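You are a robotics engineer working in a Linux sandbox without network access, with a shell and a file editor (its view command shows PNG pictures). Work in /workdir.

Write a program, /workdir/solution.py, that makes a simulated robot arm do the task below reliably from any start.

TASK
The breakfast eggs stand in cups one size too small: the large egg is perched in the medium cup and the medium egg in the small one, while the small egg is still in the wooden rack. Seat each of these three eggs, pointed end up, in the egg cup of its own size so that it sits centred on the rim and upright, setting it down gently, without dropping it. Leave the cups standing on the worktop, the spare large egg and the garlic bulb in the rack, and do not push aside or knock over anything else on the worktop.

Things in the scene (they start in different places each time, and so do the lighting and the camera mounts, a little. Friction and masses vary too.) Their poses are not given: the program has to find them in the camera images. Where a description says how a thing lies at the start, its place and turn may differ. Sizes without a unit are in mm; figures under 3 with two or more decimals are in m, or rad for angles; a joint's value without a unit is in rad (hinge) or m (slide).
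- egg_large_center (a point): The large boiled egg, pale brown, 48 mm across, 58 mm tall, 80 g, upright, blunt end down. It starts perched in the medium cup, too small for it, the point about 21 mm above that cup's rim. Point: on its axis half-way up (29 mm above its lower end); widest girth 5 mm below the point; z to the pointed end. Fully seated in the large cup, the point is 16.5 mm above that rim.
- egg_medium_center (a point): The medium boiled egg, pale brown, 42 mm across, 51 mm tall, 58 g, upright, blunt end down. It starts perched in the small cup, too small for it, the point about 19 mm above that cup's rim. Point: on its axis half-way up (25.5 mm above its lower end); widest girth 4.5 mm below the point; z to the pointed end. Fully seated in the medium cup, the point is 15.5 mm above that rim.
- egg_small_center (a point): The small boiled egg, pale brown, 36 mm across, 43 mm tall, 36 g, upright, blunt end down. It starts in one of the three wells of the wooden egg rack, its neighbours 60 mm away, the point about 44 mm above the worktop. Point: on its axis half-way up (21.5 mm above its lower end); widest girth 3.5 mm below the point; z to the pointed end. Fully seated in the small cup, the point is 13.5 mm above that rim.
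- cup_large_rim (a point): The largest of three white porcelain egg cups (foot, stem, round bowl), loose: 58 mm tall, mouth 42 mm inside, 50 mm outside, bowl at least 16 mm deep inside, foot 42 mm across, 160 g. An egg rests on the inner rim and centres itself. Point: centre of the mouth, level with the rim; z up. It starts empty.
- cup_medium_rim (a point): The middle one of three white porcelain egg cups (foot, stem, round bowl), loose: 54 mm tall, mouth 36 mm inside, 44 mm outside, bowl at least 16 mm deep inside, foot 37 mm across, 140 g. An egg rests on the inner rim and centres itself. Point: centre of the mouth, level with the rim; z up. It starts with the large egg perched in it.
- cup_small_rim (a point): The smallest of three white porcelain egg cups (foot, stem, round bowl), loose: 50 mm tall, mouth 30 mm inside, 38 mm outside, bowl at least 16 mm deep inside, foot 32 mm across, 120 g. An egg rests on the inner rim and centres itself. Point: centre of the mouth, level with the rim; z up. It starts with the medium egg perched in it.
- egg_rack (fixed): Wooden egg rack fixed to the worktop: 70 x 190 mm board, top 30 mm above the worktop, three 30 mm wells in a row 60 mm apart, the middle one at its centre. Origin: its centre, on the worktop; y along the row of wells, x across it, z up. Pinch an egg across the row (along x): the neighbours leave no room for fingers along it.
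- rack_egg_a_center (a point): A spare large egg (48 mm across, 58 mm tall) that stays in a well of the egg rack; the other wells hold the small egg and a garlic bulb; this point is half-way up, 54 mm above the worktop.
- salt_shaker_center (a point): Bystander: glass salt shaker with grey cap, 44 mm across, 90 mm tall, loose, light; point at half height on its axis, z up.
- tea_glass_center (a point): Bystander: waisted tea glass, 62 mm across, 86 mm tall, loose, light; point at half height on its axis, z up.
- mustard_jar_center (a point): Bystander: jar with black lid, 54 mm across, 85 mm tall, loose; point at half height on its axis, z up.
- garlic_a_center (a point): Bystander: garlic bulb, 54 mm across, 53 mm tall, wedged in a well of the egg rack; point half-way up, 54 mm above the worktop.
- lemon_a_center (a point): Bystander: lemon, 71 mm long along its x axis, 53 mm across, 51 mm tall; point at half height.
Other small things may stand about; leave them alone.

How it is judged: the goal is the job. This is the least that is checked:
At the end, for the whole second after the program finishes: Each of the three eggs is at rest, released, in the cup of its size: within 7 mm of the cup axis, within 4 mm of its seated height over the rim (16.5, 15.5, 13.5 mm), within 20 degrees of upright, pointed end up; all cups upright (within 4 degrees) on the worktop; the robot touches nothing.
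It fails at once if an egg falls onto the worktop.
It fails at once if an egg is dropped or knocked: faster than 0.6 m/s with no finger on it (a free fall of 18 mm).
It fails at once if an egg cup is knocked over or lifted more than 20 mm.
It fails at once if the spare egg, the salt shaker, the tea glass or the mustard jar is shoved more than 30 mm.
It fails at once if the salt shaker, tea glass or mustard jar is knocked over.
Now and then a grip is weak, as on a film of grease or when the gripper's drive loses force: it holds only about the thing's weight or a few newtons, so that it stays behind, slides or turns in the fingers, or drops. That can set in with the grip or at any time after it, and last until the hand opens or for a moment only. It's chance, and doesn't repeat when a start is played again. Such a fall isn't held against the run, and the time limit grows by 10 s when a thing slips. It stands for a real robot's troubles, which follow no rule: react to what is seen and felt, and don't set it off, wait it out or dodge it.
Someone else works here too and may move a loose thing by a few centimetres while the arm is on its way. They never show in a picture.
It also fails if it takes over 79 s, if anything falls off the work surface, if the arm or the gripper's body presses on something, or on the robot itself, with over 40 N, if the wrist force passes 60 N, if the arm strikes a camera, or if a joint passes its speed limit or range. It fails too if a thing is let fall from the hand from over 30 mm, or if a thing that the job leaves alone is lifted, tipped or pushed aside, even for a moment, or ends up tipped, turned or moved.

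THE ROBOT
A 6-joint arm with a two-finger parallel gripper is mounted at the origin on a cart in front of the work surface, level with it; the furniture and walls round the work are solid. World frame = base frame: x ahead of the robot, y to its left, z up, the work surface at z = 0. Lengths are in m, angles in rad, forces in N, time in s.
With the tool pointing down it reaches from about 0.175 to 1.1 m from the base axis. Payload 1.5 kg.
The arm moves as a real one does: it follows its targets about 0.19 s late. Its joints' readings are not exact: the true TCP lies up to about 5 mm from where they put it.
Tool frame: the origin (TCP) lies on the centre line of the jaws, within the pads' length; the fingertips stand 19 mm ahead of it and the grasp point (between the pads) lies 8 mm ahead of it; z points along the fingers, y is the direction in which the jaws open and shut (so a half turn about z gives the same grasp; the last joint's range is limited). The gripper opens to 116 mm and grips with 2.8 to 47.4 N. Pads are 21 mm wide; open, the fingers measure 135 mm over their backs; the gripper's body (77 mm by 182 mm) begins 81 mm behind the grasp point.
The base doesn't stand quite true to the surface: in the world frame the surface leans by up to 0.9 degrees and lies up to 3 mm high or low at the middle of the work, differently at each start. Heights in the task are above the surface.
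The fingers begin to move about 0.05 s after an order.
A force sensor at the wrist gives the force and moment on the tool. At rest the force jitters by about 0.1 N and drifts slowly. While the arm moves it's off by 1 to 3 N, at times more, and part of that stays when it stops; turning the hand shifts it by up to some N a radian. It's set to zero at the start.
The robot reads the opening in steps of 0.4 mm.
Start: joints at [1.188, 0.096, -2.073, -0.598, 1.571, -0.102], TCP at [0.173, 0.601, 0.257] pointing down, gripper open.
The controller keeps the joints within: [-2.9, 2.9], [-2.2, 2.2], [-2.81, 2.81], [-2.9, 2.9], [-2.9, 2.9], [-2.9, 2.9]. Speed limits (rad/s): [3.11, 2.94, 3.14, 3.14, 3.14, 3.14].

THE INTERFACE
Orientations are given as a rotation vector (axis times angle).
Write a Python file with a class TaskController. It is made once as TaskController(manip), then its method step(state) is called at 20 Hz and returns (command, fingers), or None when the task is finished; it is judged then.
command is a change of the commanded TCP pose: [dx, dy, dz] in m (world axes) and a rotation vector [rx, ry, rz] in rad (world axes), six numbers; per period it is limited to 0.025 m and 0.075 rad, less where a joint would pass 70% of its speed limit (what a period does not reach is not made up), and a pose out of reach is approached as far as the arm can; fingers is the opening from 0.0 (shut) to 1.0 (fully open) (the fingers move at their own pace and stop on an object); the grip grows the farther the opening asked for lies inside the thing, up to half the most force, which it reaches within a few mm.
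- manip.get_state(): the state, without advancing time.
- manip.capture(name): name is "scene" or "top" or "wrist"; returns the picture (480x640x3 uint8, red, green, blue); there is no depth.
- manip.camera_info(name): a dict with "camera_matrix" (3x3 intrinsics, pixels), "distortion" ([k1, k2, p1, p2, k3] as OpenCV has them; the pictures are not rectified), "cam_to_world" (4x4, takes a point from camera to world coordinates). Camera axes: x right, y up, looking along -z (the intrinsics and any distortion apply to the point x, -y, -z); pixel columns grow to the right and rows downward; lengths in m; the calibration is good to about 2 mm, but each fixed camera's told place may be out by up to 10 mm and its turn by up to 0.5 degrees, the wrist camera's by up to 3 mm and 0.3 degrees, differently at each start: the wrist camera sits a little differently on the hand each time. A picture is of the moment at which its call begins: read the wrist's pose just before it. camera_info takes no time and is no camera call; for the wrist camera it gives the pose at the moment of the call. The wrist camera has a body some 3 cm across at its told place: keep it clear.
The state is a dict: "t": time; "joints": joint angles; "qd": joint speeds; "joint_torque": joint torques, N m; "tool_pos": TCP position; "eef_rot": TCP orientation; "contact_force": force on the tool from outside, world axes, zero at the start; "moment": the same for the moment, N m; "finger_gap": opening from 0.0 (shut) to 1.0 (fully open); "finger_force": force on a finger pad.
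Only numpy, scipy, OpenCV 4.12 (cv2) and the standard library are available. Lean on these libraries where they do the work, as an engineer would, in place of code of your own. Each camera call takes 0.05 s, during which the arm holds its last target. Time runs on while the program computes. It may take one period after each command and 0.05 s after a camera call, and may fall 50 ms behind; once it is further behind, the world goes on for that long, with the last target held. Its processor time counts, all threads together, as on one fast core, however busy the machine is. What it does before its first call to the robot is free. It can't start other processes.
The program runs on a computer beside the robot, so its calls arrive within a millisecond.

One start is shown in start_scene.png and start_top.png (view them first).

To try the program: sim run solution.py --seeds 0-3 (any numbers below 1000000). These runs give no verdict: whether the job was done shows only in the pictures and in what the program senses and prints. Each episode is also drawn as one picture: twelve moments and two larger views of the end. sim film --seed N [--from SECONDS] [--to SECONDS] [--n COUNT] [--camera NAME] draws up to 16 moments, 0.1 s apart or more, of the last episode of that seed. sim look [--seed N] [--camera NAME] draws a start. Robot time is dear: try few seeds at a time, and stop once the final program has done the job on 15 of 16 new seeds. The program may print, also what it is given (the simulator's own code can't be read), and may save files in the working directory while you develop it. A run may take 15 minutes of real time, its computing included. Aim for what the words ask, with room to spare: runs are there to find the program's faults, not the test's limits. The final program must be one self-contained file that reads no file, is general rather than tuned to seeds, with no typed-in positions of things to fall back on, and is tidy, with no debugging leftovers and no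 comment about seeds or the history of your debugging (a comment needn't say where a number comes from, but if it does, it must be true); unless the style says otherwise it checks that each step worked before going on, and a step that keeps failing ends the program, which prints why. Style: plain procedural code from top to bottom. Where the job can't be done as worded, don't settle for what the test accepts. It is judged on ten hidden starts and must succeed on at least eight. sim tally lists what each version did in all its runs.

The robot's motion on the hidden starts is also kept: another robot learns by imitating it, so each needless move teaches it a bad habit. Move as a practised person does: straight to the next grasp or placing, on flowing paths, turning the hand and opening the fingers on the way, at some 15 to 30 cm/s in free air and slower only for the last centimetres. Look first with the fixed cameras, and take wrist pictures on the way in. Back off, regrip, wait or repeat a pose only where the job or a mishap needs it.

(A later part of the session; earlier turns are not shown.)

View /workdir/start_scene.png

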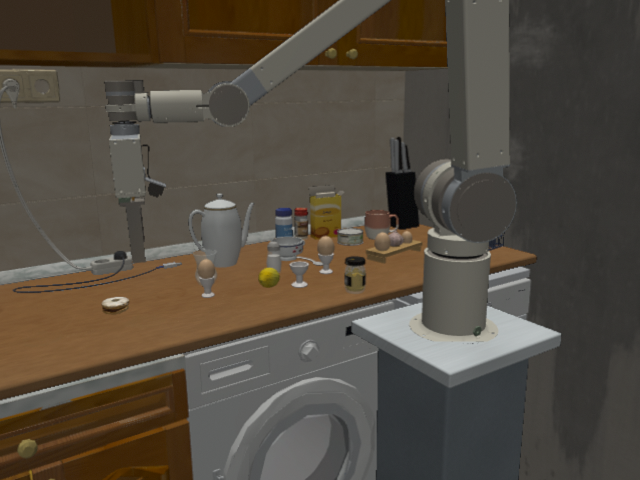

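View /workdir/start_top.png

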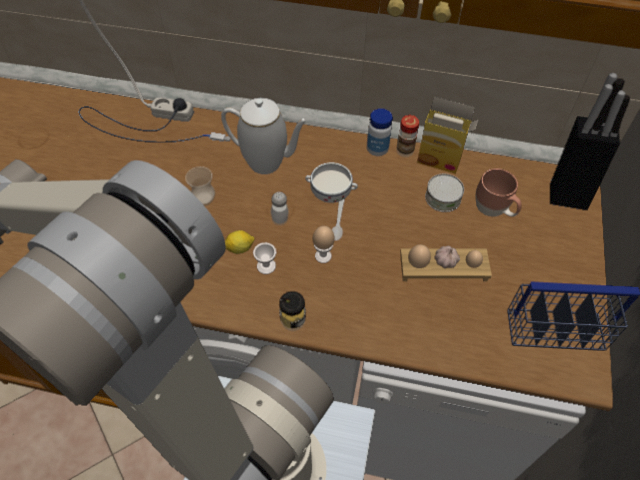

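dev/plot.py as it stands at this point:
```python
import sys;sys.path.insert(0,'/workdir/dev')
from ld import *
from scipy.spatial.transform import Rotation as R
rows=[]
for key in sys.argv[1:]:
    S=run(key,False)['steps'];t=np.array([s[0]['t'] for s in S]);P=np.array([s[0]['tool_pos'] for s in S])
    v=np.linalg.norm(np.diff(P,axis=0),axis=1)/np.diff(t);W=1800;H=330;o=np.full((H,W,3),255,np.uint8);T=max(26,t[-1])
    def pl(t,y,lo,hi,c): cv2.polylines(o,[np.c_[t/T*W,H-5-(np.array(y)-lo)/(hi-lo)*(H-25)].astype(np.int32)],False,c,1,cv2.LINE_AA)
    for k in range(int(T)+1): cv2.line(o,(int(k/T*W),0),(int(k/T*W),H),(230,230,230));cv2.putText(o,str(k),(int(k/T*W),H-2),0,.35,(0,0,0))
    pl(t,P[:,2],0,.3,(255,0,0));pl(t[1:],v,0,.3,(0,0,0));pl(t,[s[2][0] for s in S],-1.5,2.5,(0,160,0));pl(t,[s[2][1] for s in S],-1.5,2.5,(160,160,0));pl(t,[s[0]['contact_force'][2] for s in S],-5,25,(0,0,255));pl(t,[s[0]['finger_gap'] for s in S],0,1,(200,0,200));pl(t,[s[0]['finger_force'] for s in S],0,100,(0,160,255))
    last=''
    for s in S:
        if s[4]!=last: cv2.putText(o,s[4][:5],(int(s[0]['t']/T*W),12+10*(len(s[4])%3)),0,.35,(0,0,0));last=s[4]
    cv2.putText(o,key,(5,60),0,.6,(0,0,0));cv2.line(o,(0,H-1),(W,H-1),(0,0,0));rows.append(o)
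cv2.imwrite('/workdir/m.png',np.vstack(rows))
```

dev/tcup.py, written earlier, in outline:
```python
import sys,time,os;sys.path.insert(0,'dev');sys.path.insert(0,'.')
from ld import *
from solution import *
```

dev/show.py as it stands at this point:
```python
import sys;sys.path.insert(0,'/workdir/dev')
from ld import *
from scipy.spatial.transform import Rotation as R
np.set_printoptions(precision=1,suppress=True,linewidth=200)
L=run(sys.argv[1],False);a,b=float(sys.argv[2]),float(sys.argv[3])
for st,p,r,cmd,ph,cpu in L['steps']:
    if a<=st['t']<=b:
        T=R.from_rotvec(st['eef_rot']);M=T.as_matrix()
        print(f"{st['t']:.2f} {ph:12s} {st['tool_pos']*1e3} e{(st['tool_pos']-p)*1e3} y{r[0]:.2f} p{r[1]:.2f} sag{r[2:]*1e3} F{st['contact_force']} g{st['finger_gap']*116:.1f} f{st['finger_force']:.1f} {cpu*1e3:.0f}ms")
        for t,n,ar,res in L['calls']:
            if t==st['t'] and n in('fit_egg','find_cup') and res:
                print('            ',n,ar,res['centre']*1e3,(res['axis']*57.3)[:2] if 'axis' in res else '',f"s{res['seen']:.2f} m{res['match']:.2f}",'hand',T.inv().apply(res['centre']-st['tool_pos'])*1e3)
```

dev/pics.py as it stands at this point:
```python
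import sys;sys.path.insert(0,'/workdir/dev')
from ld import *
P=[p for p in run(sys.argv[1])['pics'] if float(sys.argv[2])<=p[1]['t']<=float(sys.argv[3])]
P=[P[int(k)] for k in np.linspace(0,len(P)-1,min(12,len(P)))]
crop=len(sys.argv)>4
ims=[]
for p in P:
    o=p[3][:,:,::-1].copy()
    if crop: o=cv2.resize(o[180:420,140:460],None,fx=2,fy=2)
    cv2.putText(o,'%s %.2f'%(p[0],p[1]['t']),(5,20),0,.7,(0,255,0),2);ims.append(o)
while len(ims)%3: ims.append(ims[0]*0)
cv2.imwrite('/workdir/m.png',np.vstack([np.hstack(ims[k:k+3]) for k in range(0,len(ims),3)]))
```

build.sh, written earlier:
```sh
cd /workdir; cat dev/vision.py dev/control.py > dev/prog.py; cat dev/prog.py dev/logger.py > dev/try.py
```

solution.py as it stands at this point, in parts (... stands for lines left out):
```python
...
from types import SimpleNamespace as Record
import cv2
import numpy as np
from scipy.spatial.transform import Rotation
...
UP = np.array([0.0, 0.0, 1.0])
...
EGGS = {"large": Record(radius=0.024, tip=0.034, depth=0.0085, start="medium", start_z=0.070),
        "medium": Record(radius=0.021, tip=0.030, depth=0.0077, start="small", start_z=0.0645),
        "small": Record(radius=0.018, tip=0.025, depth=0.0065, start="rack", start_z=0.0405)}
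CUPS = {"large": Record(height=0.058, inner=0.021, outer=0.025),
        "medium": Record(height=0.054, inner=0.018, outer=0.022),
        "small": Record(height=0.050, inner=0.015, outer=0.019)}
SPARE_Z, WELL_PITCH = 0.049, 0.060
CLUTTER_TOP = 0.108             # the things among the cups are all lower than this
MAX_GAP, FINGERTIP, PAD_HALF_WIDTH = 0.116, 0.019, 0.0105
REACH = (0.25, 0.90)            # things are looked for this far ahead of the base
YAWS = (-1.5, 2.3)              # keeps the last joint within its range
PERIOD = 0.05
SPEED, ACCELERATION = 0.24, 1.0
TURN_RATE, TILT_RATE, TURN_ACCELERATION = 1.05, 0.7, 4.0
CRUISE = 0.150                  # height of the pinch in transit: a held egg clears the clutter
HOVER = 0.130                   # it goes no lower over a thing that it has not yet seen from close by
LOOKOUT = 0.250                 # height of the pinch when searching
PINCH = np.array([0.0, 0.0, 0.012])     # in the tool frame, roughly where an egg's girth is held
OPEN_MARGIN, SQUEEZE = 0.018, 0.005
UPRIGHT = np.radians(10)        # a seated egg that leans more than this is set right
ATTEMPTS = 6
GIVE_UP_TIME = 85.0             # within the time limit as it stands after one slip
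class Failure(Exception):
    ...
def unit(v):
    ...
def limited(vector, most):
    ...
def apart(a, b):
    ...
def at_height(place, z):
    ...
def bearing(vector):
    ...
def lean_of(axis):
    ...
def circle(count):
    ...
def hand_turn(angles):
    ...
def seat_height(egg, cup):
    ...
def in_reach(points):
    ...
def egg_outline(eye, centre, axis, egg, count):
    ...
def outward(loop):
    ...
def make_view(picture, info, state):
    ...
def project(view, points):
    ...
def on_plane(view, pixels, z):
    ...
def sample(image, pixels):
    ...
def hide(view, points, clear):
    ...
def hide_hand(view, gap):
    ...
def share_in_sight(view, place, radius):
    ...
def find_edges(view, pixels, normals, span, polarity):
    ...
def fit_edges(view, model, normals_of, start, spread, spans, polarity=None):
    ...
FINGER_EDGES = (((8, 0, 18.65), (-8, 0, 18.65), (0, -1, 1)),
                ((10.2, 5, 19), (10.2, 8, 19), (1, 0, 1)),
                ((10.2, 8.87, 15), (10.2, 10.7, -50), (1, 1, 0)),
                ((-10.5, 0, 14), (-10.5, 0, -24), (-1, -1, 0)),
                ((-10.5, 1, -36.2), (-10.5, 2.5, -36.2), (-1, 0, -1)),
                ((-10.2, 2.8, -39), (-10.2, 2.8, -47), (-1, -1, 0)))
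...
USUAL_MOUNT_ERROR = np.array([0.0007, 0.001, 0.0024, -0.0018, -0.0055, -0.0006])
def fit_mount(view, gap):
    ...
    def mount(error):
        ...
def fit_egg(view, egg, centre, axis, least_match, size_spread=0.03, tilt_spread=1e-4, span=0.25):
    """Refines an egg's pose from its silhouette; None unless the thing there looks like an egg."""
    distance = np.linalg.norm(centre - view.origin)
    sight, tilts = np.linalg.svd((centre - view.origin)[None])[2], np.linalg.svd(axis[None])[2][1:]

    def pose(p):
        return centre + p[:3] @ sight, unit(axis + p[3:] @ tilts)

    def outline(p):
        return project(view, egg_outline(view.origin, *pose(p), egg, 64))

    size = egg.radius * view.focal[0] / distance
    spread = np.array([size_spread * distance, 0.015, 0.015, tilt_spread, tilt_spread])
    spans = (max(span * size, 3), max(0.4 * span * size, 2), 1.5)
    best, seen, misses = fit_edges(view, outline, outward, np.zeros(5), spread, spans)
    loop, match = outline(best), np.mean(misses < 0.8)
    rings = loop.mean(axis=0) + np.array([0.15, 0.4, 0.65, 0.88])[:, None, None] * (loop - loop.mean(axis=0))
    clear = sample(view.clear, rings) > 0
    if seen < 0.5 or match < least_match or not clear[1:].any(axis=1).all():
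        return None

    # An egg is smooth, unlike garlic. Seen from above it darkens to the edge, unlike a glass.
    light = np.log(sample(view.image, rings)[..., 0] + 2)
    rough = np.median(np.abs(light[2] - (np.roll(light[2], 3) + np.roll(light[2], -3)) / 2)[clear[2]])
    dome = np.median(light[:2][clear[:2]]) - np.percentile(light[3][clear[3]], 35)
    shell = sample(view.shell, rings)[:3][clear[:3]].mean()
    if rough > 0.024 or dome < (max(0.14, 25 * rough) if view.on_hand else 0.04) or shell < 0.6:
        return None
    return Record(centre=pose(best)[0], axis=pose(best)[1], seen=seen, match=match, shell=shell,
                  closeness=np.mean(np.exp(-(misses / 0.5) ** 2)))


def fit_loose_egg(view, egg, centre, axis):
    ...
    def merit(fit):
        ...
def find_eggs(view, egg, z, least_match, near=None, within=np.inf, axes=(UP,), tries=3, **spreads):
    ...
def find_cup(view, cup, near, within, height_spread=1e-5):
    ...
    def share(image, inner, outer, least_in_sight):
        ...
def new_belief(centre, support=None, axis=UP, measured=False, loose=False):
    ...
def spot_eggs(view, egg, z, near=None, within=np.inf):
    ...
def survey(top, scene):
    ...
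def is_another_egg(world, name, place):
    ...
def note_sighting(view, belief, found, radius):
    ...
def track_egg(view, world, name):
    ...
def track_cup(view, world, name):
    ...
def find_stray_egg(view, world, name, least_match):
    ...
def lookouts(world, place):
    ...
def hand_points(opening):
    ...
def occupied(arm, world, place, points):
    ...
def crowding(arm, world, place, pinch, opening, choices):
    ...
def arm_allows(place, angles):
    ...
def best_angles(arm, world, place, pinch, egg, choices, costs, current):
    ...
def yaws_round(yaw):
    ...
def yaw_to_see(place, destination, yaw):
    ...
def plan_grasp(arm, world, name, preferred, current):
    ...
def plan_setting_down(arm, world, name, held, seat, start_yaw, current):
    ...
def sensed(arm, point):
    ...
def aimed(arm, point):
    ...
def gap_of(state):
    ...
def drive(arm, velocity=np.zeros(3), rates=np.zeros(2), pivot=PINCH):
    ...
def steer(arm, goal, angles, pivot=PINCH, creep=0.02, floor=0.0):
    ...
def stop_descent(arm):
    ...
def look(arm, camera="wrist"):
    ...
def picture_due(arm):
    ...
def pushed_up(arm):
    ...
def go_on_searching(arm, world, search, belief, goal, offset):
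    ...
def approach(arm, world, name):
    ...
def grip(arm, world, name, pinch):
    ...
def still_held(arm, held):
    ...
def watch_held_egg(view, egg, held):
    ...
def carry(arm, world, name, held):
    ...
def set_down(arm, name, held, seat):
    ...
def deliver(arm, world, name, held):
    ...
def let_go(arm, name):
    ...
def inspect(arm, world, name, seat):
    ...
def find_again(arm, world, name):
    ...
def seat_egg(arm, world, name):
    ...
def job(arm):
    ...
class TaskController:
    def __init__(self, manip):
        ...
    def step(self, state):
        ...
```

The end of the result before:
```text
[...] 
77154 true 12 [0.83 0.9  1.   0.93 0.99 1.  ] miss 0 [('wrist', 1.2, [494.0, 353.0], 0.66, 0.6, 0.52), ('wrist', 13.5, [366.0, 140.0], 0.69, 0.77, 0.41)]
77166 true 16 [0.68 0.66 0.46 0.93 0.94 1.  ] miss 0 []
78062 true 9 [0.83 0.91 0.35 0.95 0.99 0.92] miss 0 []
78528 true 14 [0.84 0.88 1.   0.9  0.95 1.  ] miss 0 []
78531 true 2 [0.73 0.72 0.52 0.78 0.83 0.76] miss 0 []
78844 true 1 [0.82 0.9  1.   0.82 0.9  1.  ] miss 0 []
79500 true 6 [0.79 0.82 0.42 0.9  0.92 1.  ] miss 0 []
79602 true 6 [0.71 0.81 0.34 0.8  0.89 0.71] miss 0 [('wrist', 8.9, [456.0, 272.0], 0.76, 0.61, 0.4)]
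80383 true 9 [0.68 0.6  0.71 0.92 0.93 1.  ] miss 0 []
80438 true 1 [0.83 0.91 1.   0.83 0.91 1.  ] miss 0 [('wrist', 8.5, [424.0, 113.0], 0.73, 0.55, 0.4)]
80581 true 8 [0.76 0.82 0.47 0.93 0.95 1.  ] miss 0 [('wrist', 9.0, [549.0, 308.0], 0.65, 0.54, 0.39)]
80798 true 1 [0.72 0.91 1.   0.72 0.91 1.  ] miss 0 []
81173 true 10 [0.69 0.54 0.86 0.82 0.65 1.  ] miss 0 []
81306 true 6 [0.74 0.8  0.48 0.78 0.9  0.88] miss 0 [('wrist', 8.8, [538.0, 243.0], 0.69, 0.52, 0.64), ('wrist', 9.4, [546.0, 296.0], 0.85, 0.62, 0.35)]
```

```bash
cd /workdir && sh dev/build.sh; sim run dev/try.py --seeds 226; python3 dev/plot.py 79500 78531 80438 80798; cat > dev/ends.py <<'E'
import sys,cv2,numpy as np,glob,os
T=[]
for s in sys.argv[1:]:
    f=max(glob.glob('/workdir/pics/film_*_%s.png'%s),key=os.path.getmtime);im=cv2.imread(f)
    t=np.hstack([im[675:,:600],im[675:,600:][90:330,100:420].repeat(15,0).repeat(15,1)[::8,::8][:450]])
    t=cv2.resize(t,None,fx=.78,fy=.78,interpolation=cv2.INTER_AREA);cv2.putText(t,s,(5,40),0,.8,(0,255,0),2);T.append(t)
if len(T)%2:T.append(T[0]*0)
cv2.imwrite('/workdir/m1.png',np.vstack([np.hstack(T[i:i+2]) for i in range(0,len(T),2)]))
E
python3 dev/ends.py 226 257 213 283
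```

View /workdir/m.png

View /workdir/m1.png

```text
seed 226: ran (23.37 s, 0.32 s of it while the program computed)
  peaks (forces smoothed over 0.04 s; joint_speed as a share of its limit): {'wrist_N': 2.5, 'joint_speed': 0.48}; upsets: ['cup_large was moved 32 mm at 2.9 s']
  printed:
    log 79500
    All three eggs are seated.
seed 226 drawn, picture: /workdir/pics/film_36_226.png
1 run
```

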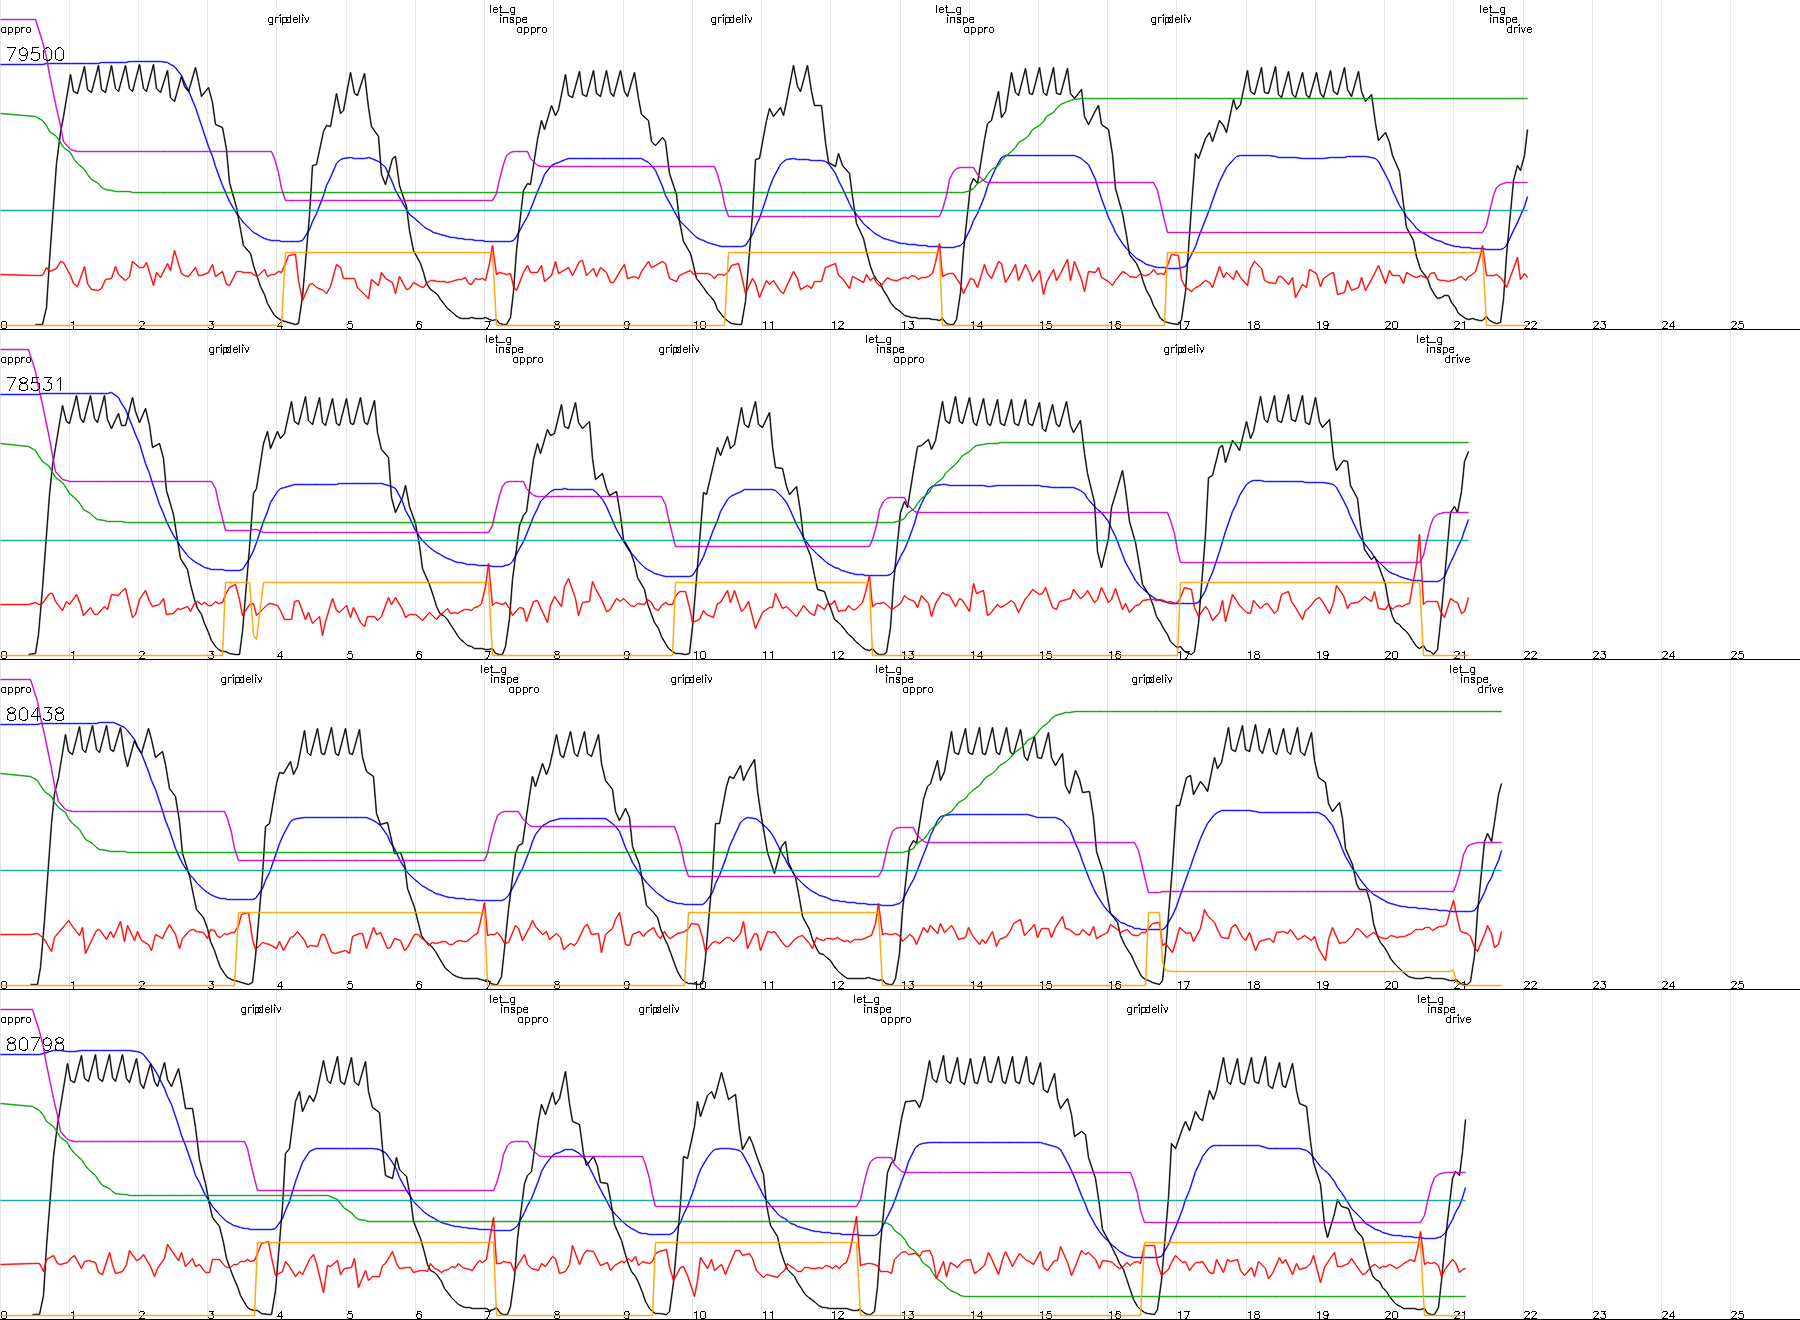

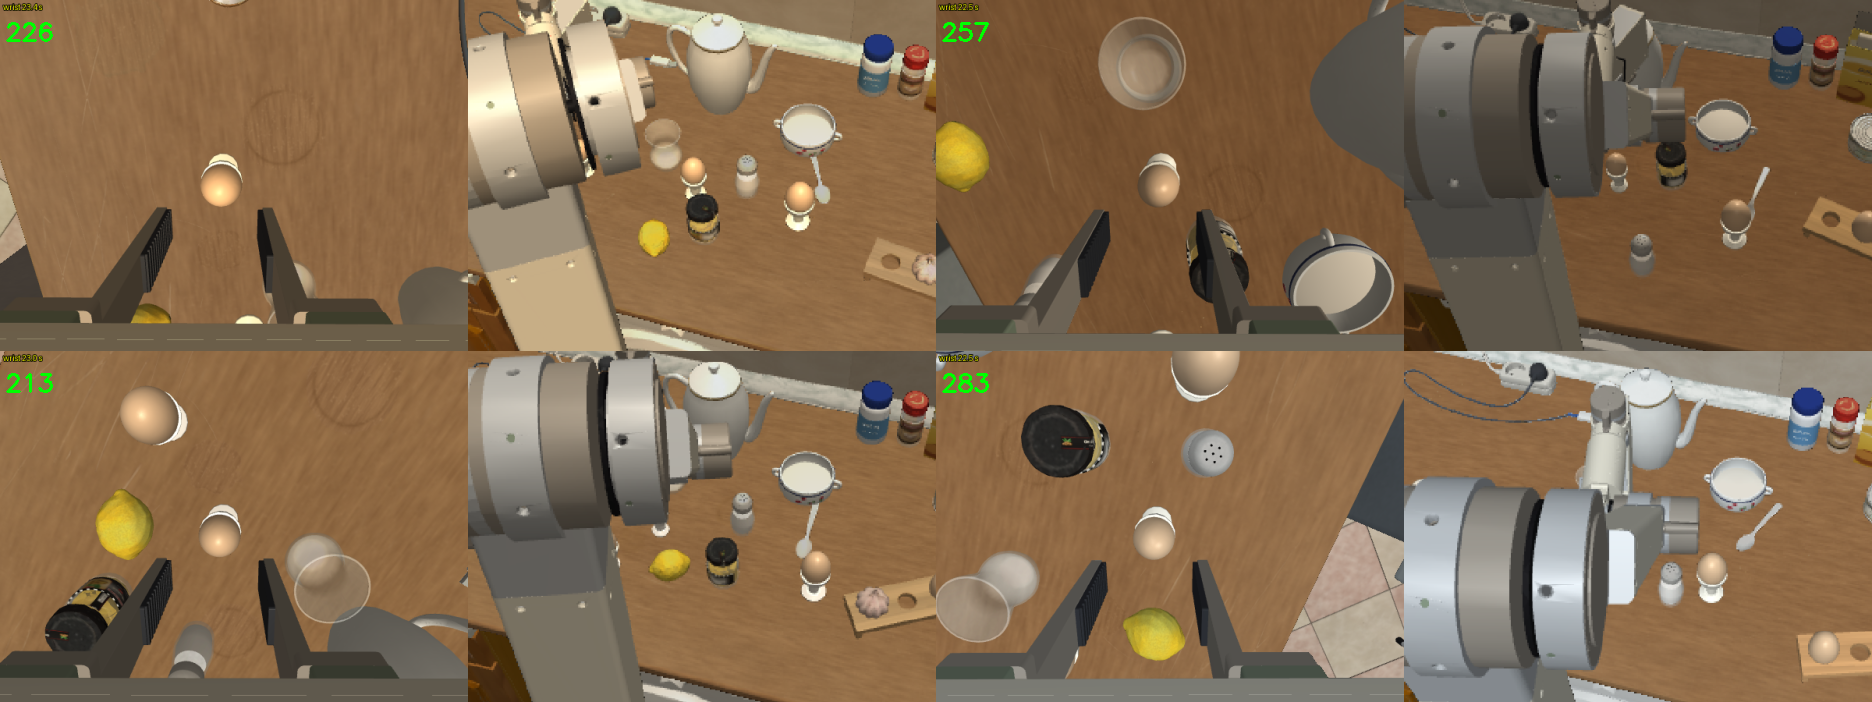

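```bash
cd /workdir && cat > dev/t10.py <<'E'
import sys;sys.path.insert(0,'dev');sys.path.insert(0,'.')
from tcup import *
src=open('solution.py').read().replace("    if seen < 0.5 or match < least_match or","    print('   fit',project(view,pose(best)[0]).round(),round(match,2),round(seen,2),end='\\n' if match<least_match else '')\n    if seen < 0.5 or match < least_match or").replace("    if rough > 0.024","    print(' dome %.2f rough %.3f shell %.2f'%(dome,rough,shell),pose(best)[0]*1e3)\n    if rough > 0.024")
exec(src)
L=run('78531');c0=[r['centre'] for t,n,a,r in L['calls'] if n=='fit_egg' and r and 16<t<17][-1]
for c,s,v in views(L['pics']):
    if c=='wrist' and 14<s['t']<16.5:
        print(round(s['t'],2),project(v,c0).round());find_eggs(v,EGGS['small'],.0405,.7,c0,.04)
E
python3 dev/t10.py;python3 dev/show.py 78531 14 16.5 | grep -B1 fit_egg | cut -c1-130; python3 dev/pics.py 78531 14.3 16.6; python3 dev/show.py 80798 17.5 19.6 | grep -B2 find_cup | cut -c1-130
```

View /workdir/m.png

```text
14.11 [573. 590.]
14.31 [495. 582.]
14.51 [455. 553.]
14.71 [434. 515.]
14.91 [416. 472.]
15.11 [403. 425.]
15.31 [385. 376.]
   fit [408. 339.] 0.34 0.45
15.51 [363. 321.]
   fit [386. 288.] 0.28 0.67
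   fit [340. 366.] 0.21 0.73
   fit [340. 285.] 0.31 0.91
15.71 [343. 278.]
   fit [344. 279.] 1.0 0.89 dome 0.51 rough 0.010 shell 0.98 [ 506.21 -184.35   38.24]
   fit [355. 304.] 0.21 0.66
   fit [318. 250.] 0.19 1.0
15.91 [330. 258.]
   fit [331. 259.] 1.0 1.0 dome 0.51 rough 0.010 shell 0.98 [ 505.99 -184.35   37.93]
   fit [304. 295.] 0.2 1.0
   fit [306. 230.] 0.2 1.0
16.11 [312. 266.]
   fit [313. 266.] 1.0 1.0 dome 0.50 rough 0.009 shell 0.99 [ 505.8  -184.19   37.72]
   fit [359. 309.] 0.2 0.62
   fit [340. 235.] 0.19 1.0
16.31 [306. 286.]
   fit [307. 287.] 1.0 1.0 dome 0.49 rough 0.008 shell 0.99 [ 505.61 -183.89   37.67]
   fit [266. 346.] 0.11 0.84
   fit [325. 315.] 0.09 0.91
15.71 approach     [ 489.4 -158.1  154.4] e[-6.1 26.6 18.3] y1.28 p0.00 sag[0.4 0.6 1.1] F[-0.  -0.4  1.3] g54.1 f0.0 38ms
             fit_egg [0.7, 0.018] [ 506.2 -184.4   38.2] [-0. -0.] s0.89 m1.00 hand [-20.5  24.1 116.1]
--
15.91 approach     [ 492.5 -177.7  140.5] e[-11.6   7.5  40.2] y1.28 p0.00 sag[0.4 0.6 1.1] F[-0.6 -0.4  1.6] g54.1 f0.0 20ms
             fit_egg [0.7, 0.018] [ 506.  -184.4   37.9] [-0. -0.] s1.00 m1.00 hand [ -2.7  15.3 102.6]
--
16.11 approach     [ 501.4 -183.6  116.8] e[-3.9  1.3 43.4] y1.28 p0.00 sag[0.4 0.6 1.1] F[-0.2 -1.8  1.6] g54.1 f0.0 17ms
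             fit_egg [0.7, 0.018] [ 505.8 -184.2   37.6] [-0. -0.] s1.00 m1.00 hand [ 0.7  4.3 79.2]
--
16.31 approach     [ 503.4 -184.6   84.1] e[-1.9  0.1 25.3] y1.28 p0.00 sag[0.4 0.6 1.1] F[ 0.1 -0.3 -0.9] g54.1 f0.0 23ms
             fit_egg [0.7, 0.018] [ 505.6 -183.9   37.7] [-0. -0.] s1.00 m1.00 hand [ 1.3  2.1 46.5]
18.57 deliver      [428.4  71.8 163.5] e[-14.4 -68.   -3.2] y-1.26 p0.00 sag[0.7 0.4 1.3] F[-0.8  0.4  0.5] g35.0 f23.7 41ms
             fit_egg [0.75, 0.018] [428.1  72.2 150.4] [0.9 0.3] s0.72 m0.98 hand [-0.4  0.  13.1]
             find_cup [0.07] [448.6 172.9  53. ]  s0.23 m1.00 hand [-90.2 -50.6 110.3]
--
18.98 deliver      [441.8 152.  155.1] e[ -5.9 -20.   19.3] y-1.26 p0.00 sag[0.7 0.4 1.3] F[0.  0.4 0.9] g35.0 f23.7 37ms
             fit_egg [0.75, 0.018] [441.6 152.4 142. ] [0.6 0.4] s0.72 m1.00 hand [-0.4  0.  13.1]
             find_cup [0.07] [448.6 172.9  53. ]  s0.51 m0.98 hand [-17.8 -13.4 102.1]
--
19.18 deliver      [444.2 166.2 140. ] e[-3.8 -6.  32. ] y-1.26 p0.00 sag[0.7 0.4 1.3] F[0.3 0.3 0.1] g35.0 f23.7 46ms
             fit_egg [0.75, 0.018] [444.  166.5 127.1] [ 0.5 -0.1] s0.72 m1.00 hand [-0.3 -0.  12.9]
             find_cup [0.07] [448.5 172.9  53. ]  s0.67 m1.00 hand [-5.  -6.7 86.9]
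             find_cup [0.006] [448.5 173.   52.6]  s0.67 m1.00 hand [-5.1 -6.7 87.3]
--
19.38 deliver      [449.5 170.4 120.3] e[ 1.7 -1.8 28.3] y-1.26 p0.00 sag[0.7 0.4 1.3] F[ 0.4  0.7 -0.2] g35.0 f23.7 37ms
             fit_egg [0.75, 0.018] [449.5 170.7 107.4] [-0.2 -0.2] s0.72 m0.98 hand [-0.3 -0.  12.9]
             find_cup [0.07] [448.4 172.8  52.6]  s0.57 m1.00 hand [-2.6  0.5 67.7]
--
19.57 deliver      [451.2 171.2 101. ] e[ 3.5 -0.9 17.7] y-1.26 p0.00 sag[0.7 0.4 1.3] F[ 0.   0.7 -0. ] g35.0 f23.7 33ms
             fit_egg [0.75, 0.018] [451.2 171.6  88. ] [-0.2 -0.1] s0.72 m0.98 hand [-0.4  0.  13. ]
             find_cup [0.07] [448.3 172.7  52.6]  s0.42 m1.00 hand [-2.3  2.5 48.4]
```

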